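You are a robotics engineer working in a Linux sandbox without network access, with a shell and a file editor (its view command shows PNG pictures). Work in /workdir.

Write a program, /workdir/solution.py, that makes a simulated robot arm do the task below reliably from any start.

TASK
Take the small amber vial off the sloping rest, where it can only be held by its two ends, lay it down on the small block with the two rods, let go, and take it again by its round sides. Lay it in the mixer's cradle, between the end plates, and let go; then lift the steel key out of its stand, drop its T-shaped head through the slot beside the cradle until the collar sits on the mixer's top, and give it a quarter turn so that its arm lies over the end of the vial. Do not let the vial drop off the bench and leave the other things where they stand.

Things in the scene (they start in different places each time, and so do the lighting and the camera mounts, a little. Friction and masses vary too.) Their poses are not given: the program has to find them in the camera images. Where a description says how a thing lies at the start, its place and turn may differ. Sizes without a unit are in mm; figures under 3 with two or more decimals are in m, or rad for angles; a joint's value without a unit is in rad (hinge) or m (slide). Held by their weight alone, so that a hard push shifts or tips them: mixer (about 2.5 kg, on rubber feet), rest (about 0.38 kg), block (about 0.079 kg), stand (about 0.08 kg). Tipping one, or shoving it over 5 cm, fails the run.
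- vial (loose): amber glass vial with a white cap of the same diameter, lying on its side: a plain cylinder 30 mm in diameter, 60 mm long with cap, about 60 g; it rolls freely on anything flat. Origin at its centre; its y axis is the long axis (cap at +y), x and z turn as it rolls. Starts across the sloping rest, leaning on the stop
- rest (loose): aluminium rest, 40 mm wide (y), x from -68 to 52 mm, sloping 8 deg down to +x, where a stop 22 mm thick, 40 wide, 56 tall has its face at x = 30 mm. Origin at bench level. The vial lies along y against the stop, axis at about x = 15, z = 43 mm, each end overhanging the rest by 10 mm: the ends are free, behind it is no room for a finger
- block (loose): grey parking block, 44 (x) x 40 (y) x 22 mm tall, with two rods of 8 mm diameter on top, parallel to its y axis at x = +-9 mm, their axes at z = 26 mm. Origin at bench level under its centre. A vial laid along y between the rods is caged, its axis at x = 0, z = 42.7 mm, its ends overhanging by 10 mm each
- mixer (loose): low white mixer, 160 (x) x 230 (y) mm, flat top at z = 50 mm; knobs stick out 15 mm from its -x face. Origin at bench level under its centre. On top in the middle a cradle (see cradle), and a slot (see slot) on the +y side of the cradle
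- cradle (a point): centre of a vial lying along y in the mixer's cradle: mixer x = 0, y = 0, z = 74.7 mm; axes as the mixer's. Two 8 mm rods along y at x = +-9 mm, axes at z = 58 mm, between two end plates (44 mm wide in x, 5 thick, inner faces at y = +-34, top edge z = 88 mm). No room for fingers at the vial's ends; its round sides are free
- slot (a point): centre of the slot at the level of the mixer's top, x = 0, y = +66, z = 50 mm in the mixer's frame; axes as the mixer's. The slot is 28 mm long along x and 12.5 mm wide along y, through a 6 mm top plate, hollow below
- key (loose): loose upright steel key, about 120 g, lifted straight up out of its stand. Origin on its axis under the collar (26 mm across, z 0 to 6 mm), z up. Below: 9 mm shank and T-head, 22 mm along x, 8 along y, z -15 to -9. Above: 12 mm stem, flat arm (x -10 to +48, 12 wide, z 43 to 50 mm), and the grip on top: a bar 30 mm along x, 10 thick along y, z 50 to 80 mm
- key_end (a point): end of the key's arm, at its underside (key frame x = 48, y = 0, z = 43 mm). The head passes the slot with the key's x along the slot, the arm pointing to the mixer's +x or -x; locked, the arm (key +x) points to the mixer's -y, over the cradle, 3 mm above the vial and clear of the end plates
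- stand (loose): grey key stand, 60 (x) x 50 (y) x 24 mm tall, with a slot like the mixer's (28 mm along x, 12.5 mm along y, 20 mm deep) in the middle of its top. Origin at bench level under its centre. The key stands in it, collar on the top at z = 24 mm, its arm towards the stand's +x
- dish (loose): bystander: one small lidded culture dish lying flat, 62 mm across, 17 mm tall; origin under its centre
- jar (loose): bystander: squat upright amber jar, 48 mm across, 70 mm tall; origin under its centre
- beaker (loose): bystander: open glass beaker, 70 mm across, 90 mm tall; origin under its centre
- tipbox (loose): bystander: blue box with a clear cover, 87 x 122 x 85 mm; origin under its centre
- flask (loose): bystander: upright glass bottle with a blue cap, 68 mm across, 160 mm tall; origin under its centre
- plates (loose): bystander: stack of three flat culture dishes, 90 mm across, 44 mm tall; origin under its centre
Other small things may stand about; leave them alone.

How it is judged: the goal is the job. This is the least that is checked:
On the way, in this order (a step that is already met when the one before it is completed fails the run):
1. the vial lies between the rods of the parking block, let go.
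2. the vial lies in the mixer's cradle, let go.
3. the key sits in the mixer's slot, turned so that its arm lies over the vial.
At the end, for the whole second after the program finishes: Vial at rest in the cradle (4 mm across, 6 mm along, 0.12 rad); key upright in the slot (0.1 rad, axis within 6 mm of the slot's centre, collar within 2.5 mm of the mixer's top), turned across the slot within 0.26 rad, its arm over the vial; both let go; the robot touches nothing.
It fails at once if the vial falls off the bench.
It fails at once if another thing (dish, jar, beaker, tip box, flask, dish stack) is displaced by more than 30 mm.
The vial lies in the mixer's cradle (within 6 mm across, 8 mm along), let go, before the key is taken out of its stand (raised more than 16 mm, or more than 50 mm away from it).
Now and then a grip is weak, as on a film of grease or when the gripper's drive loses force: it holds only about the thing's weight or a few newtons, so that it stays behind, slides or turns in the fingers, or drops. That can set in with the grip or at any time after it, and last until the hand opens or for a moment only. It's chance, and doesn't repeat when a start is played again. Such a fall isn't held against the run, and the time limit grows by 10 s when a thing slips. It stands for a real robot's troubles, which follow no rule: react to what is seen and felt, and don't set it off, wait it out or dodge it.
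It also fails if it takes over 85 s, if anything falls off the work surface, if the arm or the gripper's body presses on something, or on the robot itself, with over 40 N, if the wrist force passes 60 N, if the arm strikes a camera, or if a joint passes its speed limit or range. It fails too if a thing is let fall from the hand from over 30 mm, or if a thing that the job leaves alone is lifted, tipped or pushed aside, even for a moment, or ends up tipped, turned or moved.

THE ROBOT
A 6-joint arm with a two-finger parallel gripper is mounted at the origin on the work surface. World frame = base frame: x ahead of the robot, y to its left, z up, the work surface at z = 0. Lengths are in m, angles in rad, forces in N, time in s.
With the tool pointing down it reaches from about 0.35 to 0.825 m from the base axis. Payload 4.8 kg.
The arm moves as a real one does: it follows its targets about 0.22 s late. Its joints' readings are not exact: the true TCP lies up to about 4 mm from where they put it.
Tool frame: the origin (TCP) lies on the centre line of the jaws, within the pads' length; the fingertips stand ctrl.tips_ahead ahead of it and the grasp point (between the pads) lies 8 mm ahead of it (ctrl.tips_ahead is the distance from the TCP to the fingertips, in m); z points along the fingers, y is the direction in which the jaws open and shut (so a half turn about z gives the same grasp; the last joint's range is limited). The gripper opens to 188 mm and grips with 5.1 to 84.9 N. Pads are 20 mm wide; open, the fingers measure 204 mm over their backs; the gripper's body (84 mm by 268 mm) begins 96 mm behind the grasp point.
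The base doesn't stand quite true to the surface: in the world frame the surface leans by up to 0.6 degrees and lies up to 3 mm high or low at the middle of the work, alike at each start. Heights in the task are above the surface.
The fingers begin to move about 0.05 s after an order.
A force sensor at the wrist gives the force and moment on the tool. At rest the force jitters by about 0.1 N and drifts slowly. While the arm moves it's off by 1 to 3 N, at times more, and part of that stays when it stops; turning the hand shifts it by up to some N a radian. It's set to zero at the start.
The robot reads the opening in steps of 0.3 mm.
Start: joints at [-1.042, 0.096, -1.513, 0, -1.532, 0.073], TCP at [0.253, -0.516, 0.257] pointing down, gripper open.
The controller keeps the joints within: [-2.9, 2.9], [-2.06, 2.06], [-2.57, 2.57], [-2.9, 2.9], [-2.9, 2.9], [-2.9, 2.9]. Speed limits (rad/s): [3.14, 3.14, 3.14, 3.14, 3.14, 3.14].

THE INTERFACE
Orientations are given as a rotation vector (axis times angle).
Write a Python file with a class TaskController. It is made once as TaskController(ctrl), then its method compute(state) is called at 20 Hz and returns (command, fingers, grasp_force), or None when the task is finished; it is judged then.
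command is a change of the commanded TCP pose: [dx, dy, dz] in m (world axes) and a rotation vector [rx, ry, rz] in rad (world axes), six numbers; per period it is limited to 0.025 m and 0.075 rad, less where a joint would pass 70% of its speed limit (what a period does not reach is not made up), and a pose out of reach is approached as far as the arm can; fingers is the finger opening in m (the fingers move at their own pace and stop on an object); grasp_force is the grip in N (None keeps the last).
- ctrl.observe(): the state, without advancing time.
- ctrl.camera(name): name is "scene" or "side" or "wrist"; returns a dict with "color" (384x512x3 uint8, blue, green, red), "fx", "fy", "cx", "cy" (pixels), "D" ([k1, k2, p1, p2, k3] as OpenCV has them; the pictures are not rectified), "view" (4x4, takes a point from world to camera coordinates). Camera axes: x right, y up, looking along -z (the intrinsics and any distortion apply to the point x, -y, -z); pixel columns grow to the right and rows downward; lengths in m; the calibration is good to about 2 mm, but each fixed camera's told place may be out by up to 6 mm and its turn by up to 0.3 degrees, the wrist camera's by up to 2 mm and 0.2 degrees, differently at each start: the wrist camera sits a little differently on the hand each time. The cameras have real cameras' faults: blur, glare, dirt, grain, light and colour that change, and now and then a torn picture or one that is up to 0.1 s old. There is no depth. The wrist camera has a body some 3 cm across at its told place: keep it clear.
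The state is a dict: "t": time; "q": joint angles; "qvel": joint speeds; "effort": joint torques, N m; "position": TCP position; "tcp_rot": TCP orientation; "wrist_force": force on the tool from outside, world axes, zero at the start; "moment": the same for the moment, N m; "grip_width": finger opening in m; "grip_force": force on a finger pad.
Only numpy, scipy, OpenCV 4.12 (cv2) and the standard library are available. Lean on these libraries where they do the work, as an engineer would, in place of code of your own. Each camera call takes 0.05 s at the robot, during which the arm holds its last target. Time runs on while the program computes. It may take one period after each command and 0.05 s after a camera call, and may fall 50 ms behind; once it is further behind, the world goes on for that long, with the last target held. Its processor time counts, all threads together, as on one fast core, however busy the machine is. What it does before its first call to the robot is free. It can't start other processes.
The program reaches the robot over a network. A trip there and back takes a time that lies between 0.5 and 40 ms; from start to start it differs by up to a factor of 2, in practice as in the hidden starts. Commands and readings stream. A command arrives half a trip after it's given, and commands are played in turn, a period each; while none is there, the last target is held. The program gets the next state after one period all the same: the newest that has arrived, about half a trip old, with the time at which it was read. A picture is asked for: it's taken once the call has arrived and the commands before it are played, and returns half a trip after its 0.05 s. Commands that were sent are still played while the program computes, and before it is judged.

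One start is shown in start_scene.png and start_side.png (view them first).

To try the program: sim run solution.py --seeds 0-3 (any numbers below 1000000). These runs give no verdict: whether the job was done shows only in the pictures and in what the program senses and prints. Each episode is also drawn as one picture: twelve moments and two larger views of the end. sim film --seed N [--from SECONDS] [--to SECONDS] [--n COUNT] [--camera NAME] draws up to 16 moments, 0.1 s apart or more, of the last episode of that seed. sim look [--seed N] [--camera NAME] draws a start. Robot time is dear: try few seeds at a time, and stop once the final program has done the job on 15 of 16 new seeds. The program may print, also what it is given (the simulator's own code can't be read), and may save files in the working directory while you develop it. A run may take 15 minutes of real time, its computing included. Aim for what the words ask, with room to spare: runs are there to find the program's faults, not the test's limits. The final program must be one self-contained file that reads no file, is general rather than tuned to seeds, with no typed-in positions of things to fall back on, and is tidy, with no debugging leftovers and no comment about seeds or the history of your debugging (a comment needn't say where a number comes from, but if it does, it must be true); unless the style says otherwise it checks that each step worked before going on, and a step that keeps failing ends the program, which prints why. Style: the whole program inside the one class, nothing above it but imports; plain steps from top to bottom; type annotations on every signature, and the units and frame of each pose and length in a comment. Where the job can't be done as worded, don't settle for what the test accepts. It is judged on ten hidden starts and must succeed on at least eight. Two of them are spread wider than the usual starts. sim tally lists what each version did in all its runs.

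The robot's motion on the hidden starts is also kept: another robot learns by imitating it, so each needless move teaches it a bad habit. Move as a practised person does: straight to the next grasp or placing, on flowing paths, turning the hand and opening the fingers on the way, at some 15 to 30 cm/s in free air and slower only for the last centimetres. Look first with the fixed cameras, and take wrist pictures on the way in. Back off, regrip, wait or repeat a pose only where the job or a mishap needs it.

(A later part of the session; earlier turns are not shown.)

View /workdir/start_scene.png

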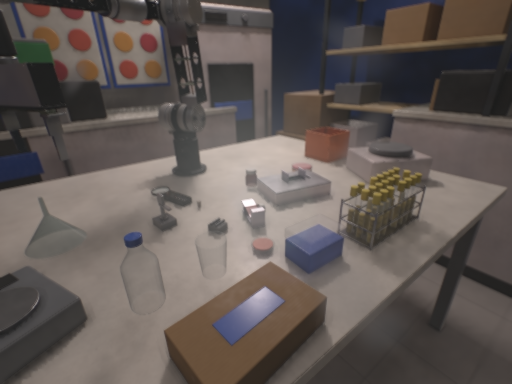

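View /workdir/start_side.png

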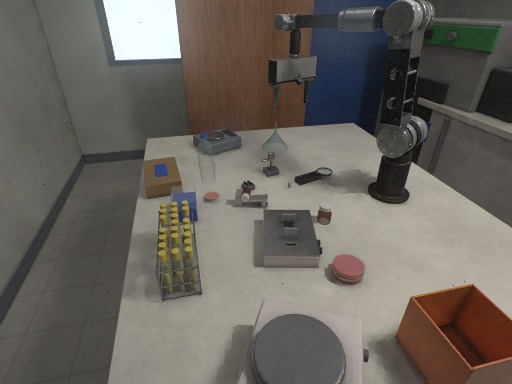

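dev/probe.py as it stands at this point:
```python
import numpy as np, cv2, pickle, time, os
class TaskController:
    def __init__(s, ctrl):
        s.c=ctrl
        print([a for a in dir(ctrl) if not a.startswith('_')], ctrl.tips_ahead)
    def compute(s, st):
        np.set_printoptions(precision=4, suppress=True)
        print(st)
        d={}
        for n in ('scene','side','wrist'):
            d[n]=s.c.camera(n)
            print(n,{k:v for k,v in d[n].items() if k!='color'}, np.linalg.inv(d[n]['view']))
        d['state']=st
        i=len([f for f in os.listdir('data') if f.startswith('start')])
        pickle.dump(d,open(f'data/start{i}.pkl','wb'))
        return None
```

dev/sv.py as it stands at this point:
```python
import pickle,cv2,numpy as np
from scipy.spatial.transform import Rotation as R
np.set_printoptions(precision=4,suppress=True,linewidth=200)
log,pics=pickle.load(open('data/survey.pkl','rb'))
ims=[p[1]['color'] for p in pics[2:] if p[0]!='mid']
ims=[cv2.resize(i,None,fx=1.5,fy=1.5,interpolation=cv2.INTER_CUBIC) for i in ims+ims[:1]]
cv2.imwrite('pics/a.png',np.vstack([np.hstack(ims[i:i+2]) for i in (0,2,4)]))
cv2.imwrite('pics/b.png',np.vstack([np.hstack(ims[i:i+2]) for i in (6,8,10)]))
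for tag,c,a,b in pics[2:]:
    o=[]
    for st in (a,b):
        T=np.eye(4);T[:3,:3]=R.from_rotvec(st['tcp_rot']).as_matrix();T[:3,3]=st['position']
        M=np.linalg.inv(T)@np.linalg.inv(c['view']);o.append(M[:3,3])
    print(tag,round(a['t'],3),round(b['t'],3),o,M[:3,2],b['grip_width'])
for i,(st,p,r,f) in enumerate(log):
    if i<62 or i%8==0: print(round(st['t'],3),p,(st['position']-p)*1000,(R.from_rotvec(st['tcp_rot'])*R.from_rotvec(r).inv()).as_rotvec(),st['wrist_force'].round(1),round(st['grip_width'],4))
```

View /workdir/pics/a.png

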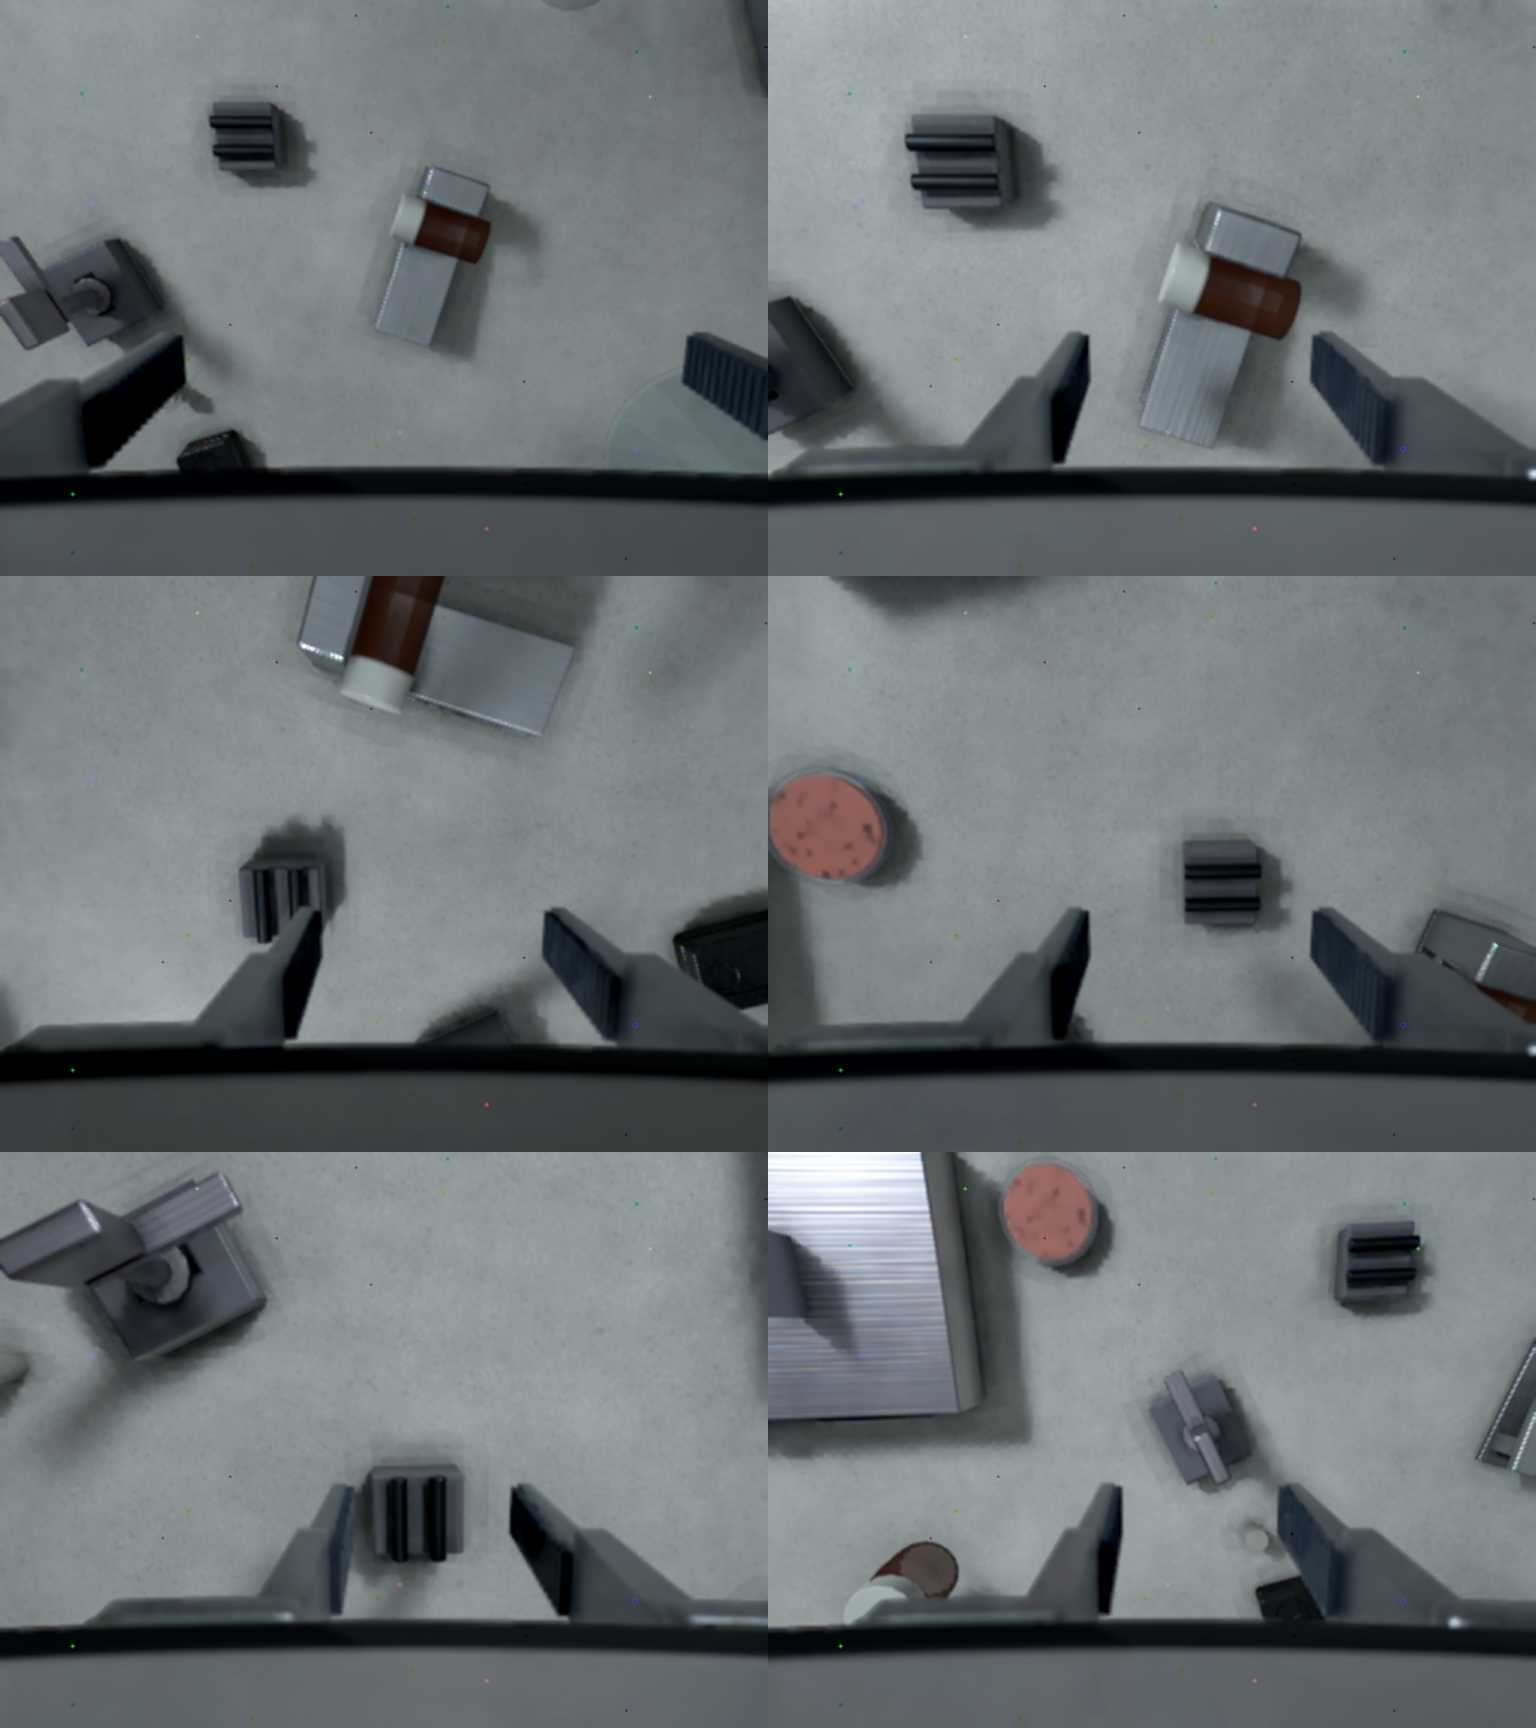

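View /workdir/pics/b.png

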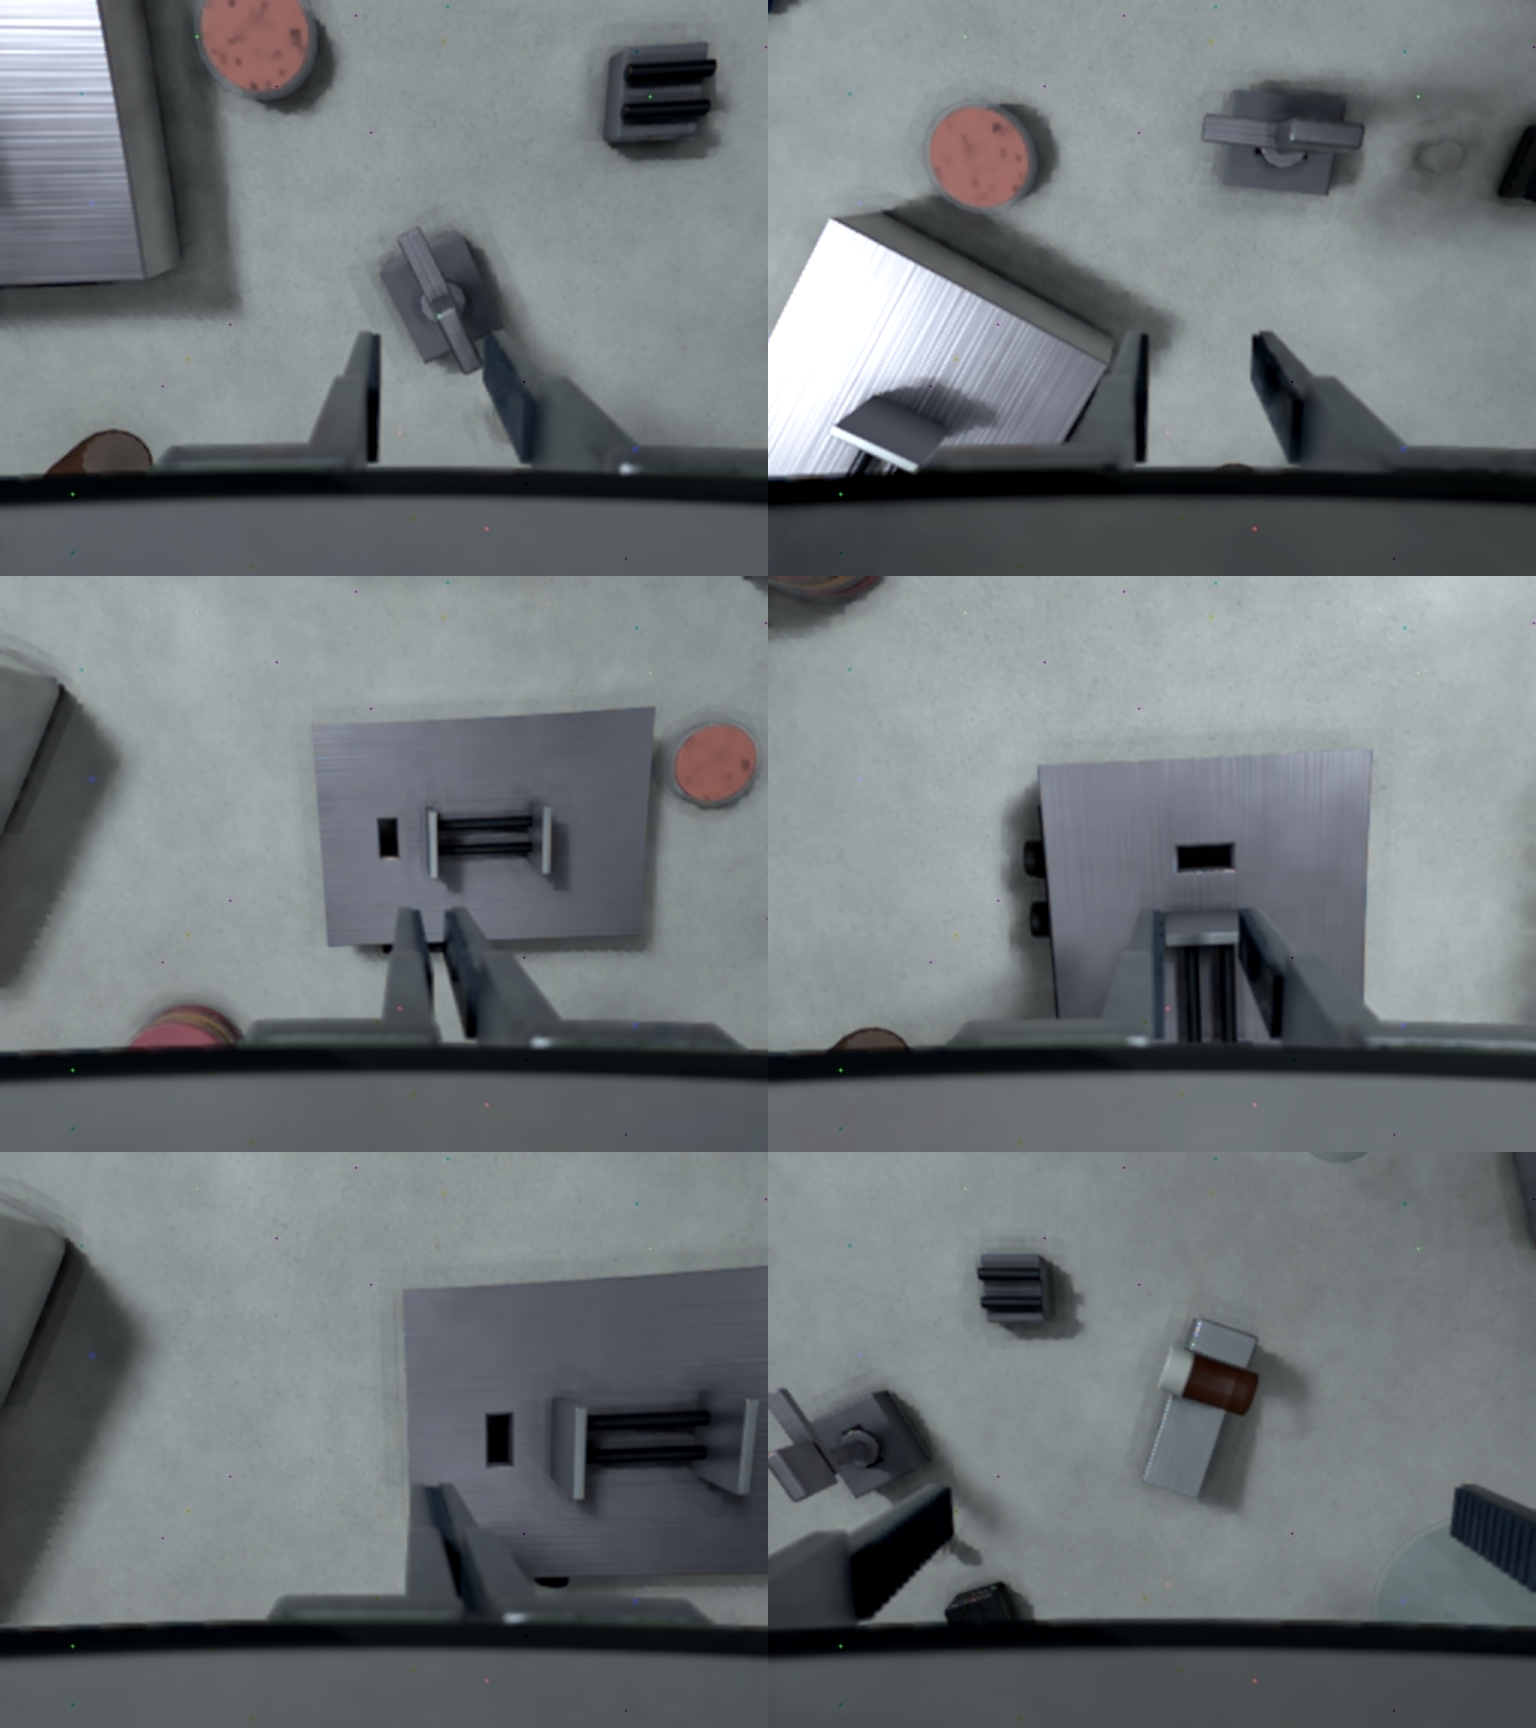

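```bash
cd /workdir; sed -i '/print(/d' dev/probe.py; sim run dev/probe.py --seeds 8-23 | tail -1; python3 - <<'E'
import pickle,cv2,numpy as np
rows=[]
for i in range(8,24):
    d=pickle.load(open(f'data/start{i}.pkl','rb'))
    rows.append(cv2.resize(d['scene']['color'][150:290,90:350],None,fx=2,fy=2,interpolation=cv2.INTER_CUBIC))
    rows.append(cv2.resize(d['side']['color'][130:290,150:370],(385,280),interpolation=cv2.INTER_CUBIC))
rows=[np.hstack(rows[i:i+4]) for i in range(0,32,4)]
cv2.imwrite('pics/a.png',np.vstack(rows))
E
sim film --seed 3 --from 2 --to 5 --n 2
```

View /workdir/pics/a.png

View /workdir/pics/film_9_3.png

```text
16 run
picture: /workdir/pics/part_0_3.png
```

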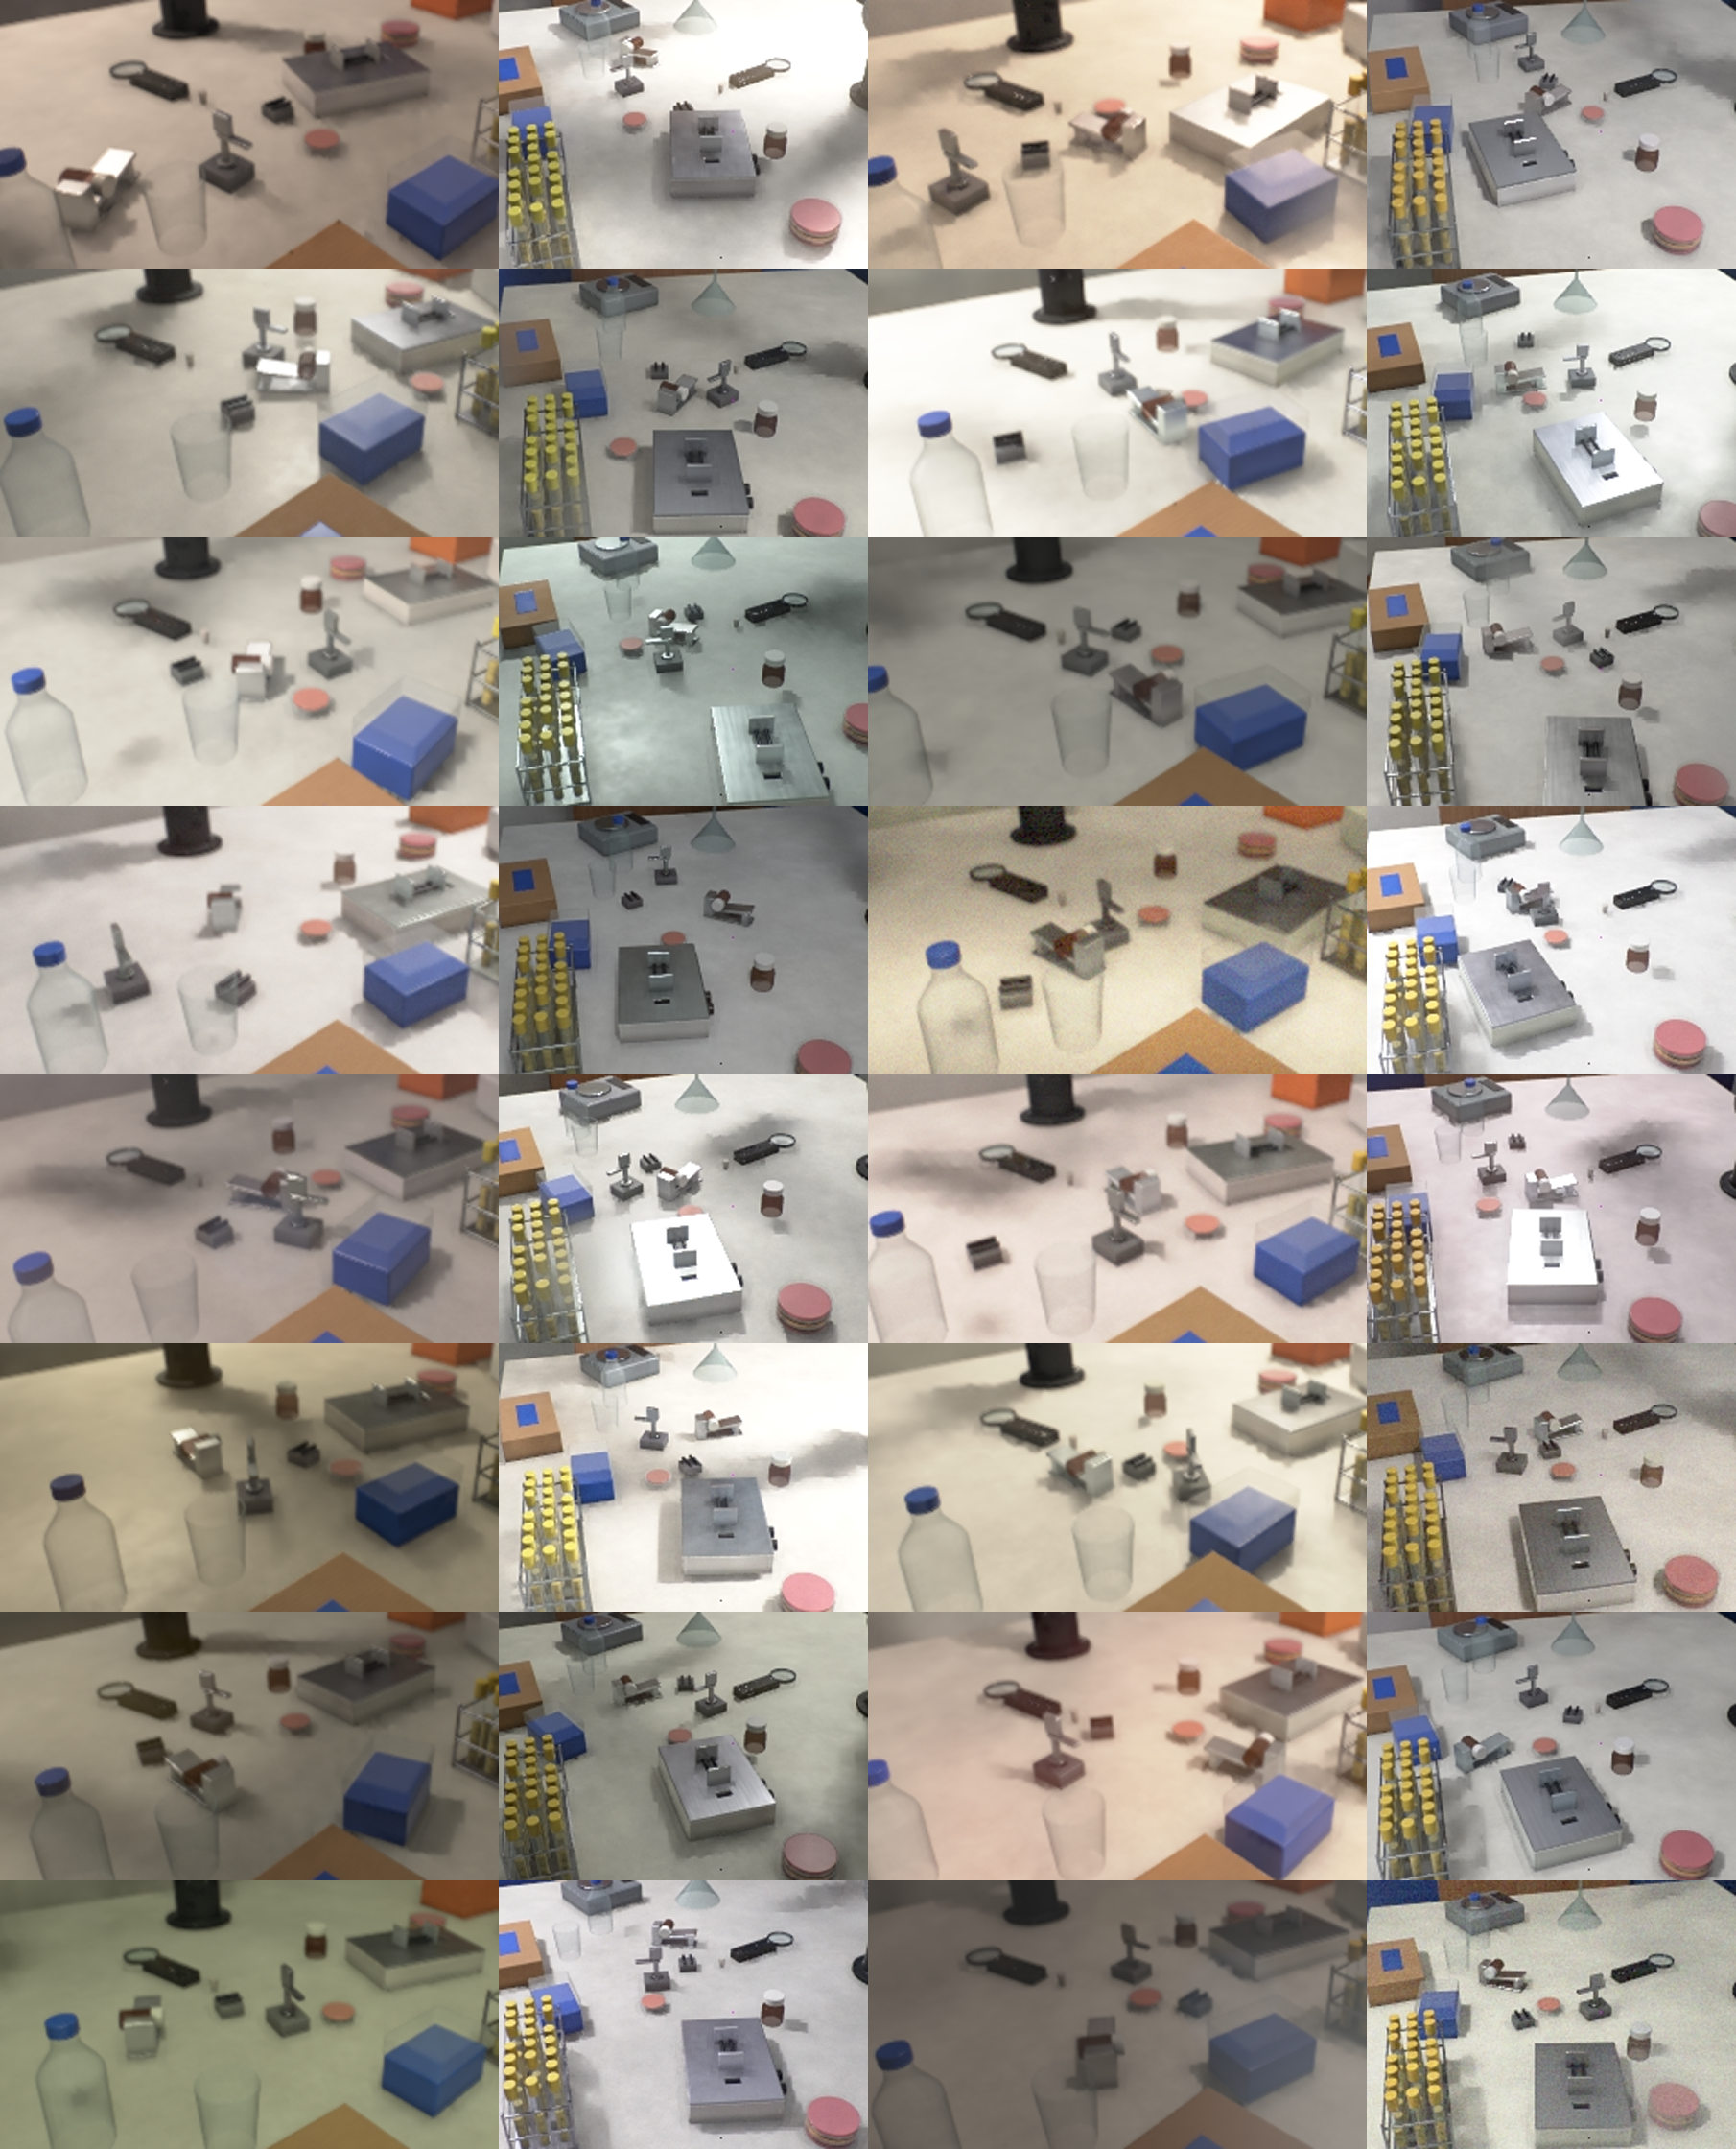

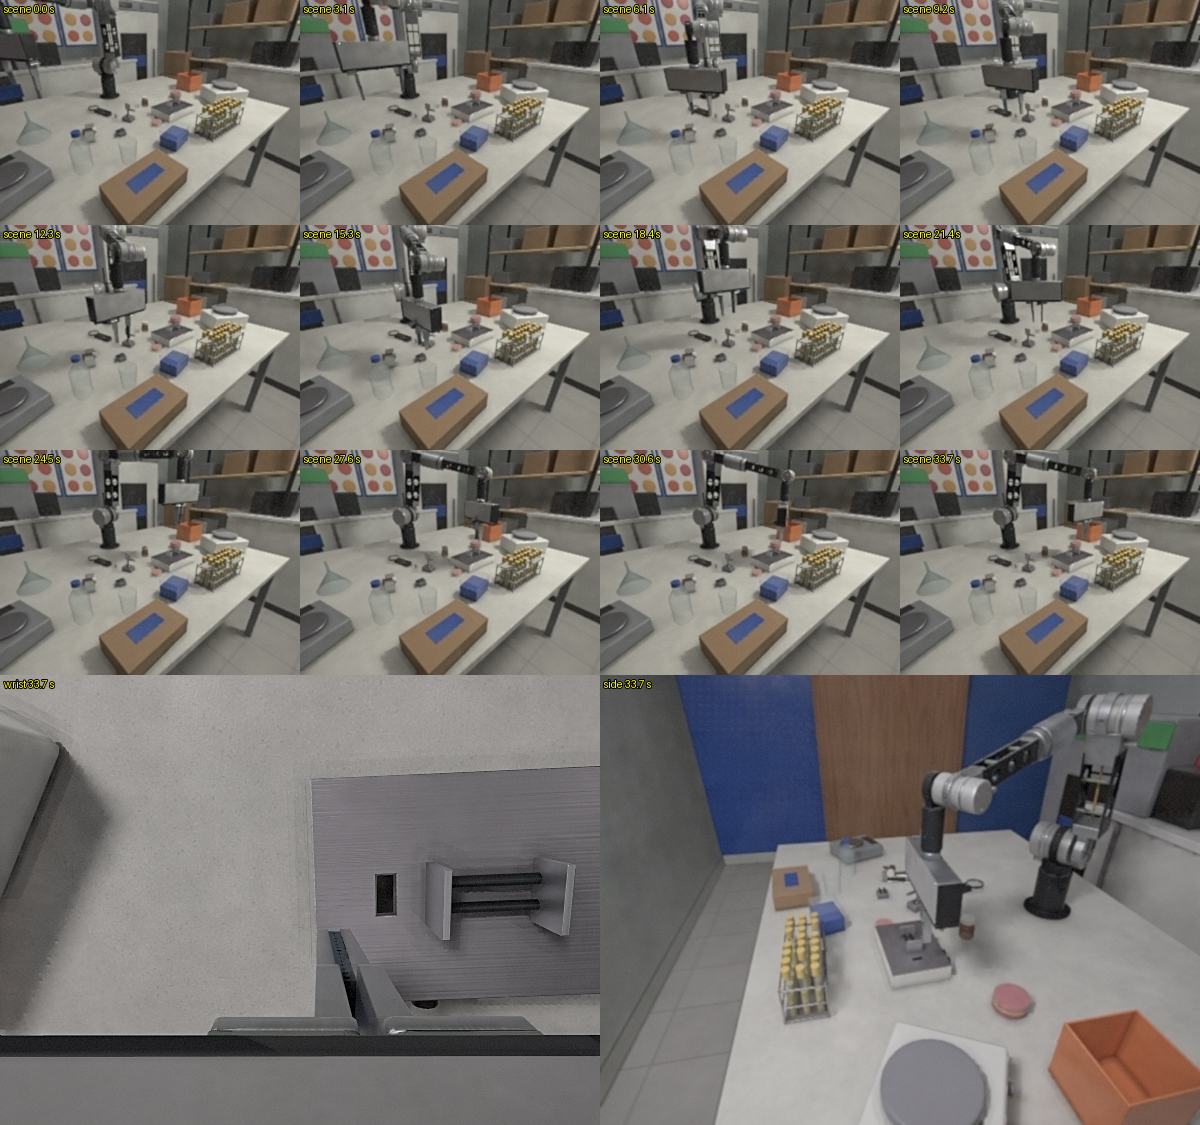

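```bash
cd /workdir; cat > dev/vis.py <<'E'
import cv2, numpy as np
from scipy.spatial.transform import Rotation
class V:
    def __init__(self):
        box, rod = self._box, self._cylinder
        vial = lambda x,z: [rod((x, -8, z), 1, 15, 44), rod((x, 22, z), 1, 15, 16)]
        key = lambda z: [rod((0, 0, z+3), 2, 13, 6), rod((0, 0, z+24.5), 2, 6, 37), box((19, 0, z+46.5), (58, 12, 7)), box((0, 0, z+65), (30, 10, 30))]
        self.parts = {
            "vial": vial(0,0),
            "rest": [box((41, 0, 28), (22, 40, 56)), box((-19, 0, 29.6), (99, 40, 6), 8)]+vial(15,43),
            "block": [box((0, 0, 11), (44, 40, 22))] + [rod((x, 0, 26), 1, 4, 40) for x in (-9, 9)],
            "stand": [box((0, 0, 12), (60, 50, 24))]+key(24),
            "key": key(0),
            "mixer": [box((0, 0, 25), (160, 230, 50)), box((0, 66, 50), (28, 12.5, 0))]
            + [box((0, y, 69), (44, 5, 38)) for y in (-36.5, 36.5)] + [rod((x, 0, 58), 1, 4, 68) for x in (-9, 9)],
        }
    @staticmethod
    def _pose(x,y,z,yaw):
        c,s=np.cos(yaw),np.sin(yaw)
        return np.array([[c,-s,0,x],[s,c,0,y],[0,0,1,z],[0,0,0,1.]])
    @staticmethod
    def _box(centre,size,pitch=0):
        centre,half=np.array(centre)/1e3,np.array(size)/2e3
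        axes=Rotation.from_euler('y',pitch,degrees=True).as_matrix().T
        normals=np.vstack([axes,-axes])
        edges=[]
        for k in range(3):
            u,v,w=(axes[(k+j)%3]*half[(k+j)%3] for j in range(3))
            edges+=[(centre+a*v+b*w-u,centre+a*v+b*w+u) for a in (-1,1) for b in (-1,1)]
        edges=np.unique(np.round(edges,6),axis=0)
        return dict(planes=np.c_[normals,normals@centre+np.tile(half,2)],edges=edges,round=None)
    @staticmethod
    def _cylinder(centre,axis,radius,length):
        centre,radius,half=np.array(centre)/1e3,radius/1e3,length/2e3
        w,u,v=np.roll(np.eye(3),-axis,axis=0)
        a=np.linspace(0,2*np.pi,25)[:,None]
        ring=np.cos(a)*u+np.sin(a)*v
        normals=np.vstack([ring[:-1:2],w,-w])
        offs=np.r_[np.full(12,radius*0.97),half,half]
        edges=np.vstack([np.stack([ring[:-1],ring[1:]],1)*radius+centre+s*half*w for s in (-1,1)])
        return dict(planes=np.c_[normals,normals@centre+offs],edges=edges,round=(centre,w,radius,half))
    @staticmethod
    def _hidden(parts,points,eye):
        planes=np.vstack([p['planes'] for p in parts])
        starts=np.cumsum([0]+[len(p['planes']) for p in parts[:-1]])
        gap=planes[:,3]-3e-4-points@planes[:,:3].T
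        rate=(eye-points)@planes[:,:3].T+1e-12
        t=gap/rate
        enter=np.maximum.reduceat(np.where(rate<0,t,0),starts,axis=1)
        leave=np.minimum.reduceat(np.where(rate>0,t,1),starts,axis=1)
        return (np.maximum(enter,0)<leave).any(1)
    def _sketch(self,parts,eye,step):
        edges=[p['edges'] for p in parts]
        for centre,w,radius,half in (p['round'] for p in parts if p['round']):
            out=eye-centre; out=out-w*(out@w); d=np.linalg.norm(out); out/=d
            c=min(radius/d,1.); side=np.array([w[1]*out[2]-w[2]*out[1],w[2]*out[0]-w[0]*out[2],w[0]*out[1]-w[1]*out[0]])*np.sqrt(1-c*c)
            edges.append([[centre+radius*(c*out+s*side)+e*half*w for e in (-1,1)] for s in (-1,1)])
        edges=np.vstack(edges)
        span=edges[:,1]-edges[:,0]; length=np.linalg.norm(span,axis=1); ends=np.cumsum(length)
        at=np.arange(step/2,ends[-1],step); i=np.searchsorted(ends,at)
        along=span[i]/length[i,None]
        points=edges[i,1]-along*(ends[i]-at)[:,None]
        seen=~self._hidden(parts,points,eye)
        return points[seen],along[seen]
    @staticmethod
    def _project(pic,points):
        p=points@pic['view'][:3,:3].T+pic['view'][:3,3]
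        depth=np.maximum(-p[...,2],1e-3)
        x,y=p[...,0]/depth,-p[...,1]/depth
        k1,k2,p1,p2,k3=pic['D']
        r=np.minimum(x*x+y*y,1.5)
        k=1+r*(k1+r*(k2+r*k3))
        return np.stack([pic['fx']*(x*k+2*p1*x*y+p2*(r+2*x*x))+pic['cx'],pic['fy']*(y*k+p1*(r+2*y*y)+2*p2*x*y)+pic['cy']],-1)
    def draw(self,pic,parts,T,im,sc,col=(0,255,0),step=0.002,off=(0,0)):
        eye=(np.linalg.inv(T)@np.linalg.inv(pic['view']))[:3,3]
        p,_=self._sketch(parts,eye,step)
        for u in self._project(pic,p@T[:3,:3].T+T[:3,3]):
            q=np.round((u+.5-off)*sc-.5).astype(int)
            if 0<=q[0]<im.shape[1] and 0<=q[1]<im.shape[0]: im[q[1],q[0]]=col

    # ---- coarse
    def _evidence(self,pic):
        img=cv2.GaussianBlur(pic['color'].astype(np.float32),(0,0),0.7)
        log=np.log(img+12)
        gx,gy=cv2.Sobel(log,-1,1,0,scale=1/8),cv2.Sobel(log,-1,0,1,scale=1/8)
        mean=np.full((1,3),1/3)
        xx,yy,xy=(cv2.transform(a,mean) for a in (gx*gx,gy*gy,gx*gy))
        power=xx+yy
        norm=power+0.025**2+3*np.median(power[::4,::4])
        c,s=(xx-yy)/norm,2*xy/norm
        maps=[np.cos(2*a)*c+np.sin(2*a)*s for a in np.arange(8,dtype=np.float32)*np.float32(np.pi/8)]
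        maps=[np.maximum(m,0.3*m) for m in maps]
        small=cv2.resize(pic['color'],None,fx=.25,fy=.25,interpolation=cv2.INTER_AREA)
        bench=cv2.resize(cv2.medianBlur(cv2.dilate(small,np.ones((3,3))),15),None,fx=4,fy=4)
        rel=log-np.log(bench.astype(np.float32)+12)
        b,g,r=cv2.split(rel)
        grey=np.clip(1.5-5*(np.abs(r-g)+np.abs(b-g)),0,1)
        dark=np.clip(-g/0.5,-0.5,1)*grey
        amber=np.clip((r-(g+b)/2)/0.25,0,1)*np.clip(-g/0.4,0,1)
        return np.stack(maps+[dark,amber]).astype(np.float32), power/norm
    def _templates(self,name,patches,step):
        parts=self.parts[name]; K=72; out=[]
        for el in np.radians([22,32,42]):
            row=[]
            for az in np.arange(36)*np.pi/18:
                eye=np.array([np.cos(el)*np.cos(az),np.cos(el)*np.sin(az),np.sin(el)])
                p,t=self._sketch(parts,eye,step)
                i=np.linspace(0,len(p)-1,K).astype(int)
                row.append(np.stack([p[i],t[i]]))
            out.append(row)
        return np.array(out)
    def search(self,pics,name,cells,yaws,T,patch):
        pass
E
cat > dev/ov.py <<'E'
import sys;sys.path.insert(0,'dev')
from vis import *
import pickle
v=V()
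log,pics=pickle.load(open('data/survey.pkl','rb'))
rows=[]
for i in range(0,8):
    d=pickle.load(open(f'data/start{i}.pkl','rb'))
    for n,sl in (('scene',np.s_[150:290,90:350]),('side',np.s_[130:270,150:370])):
        m,p=v._evidence(d[n])
        rows.append(np.hstack([d[n]['color'][sl],(np.dstack([p,p,p])[sl]*255).astype('u1'),(np.clip(np.dstack([m[8],m[8],m[9]]),0,1)[sl]*255).astype('u1')]))
cv2.imwrite('pics/a.png',cv2.resize(np.vstack([np.hstack(rows[i:i+2]) for i in range(0,16,2)]),None,fx=1.4,fy=1.4))
E
python3 dev/ov.py
```

View /workdir/pics/a.png

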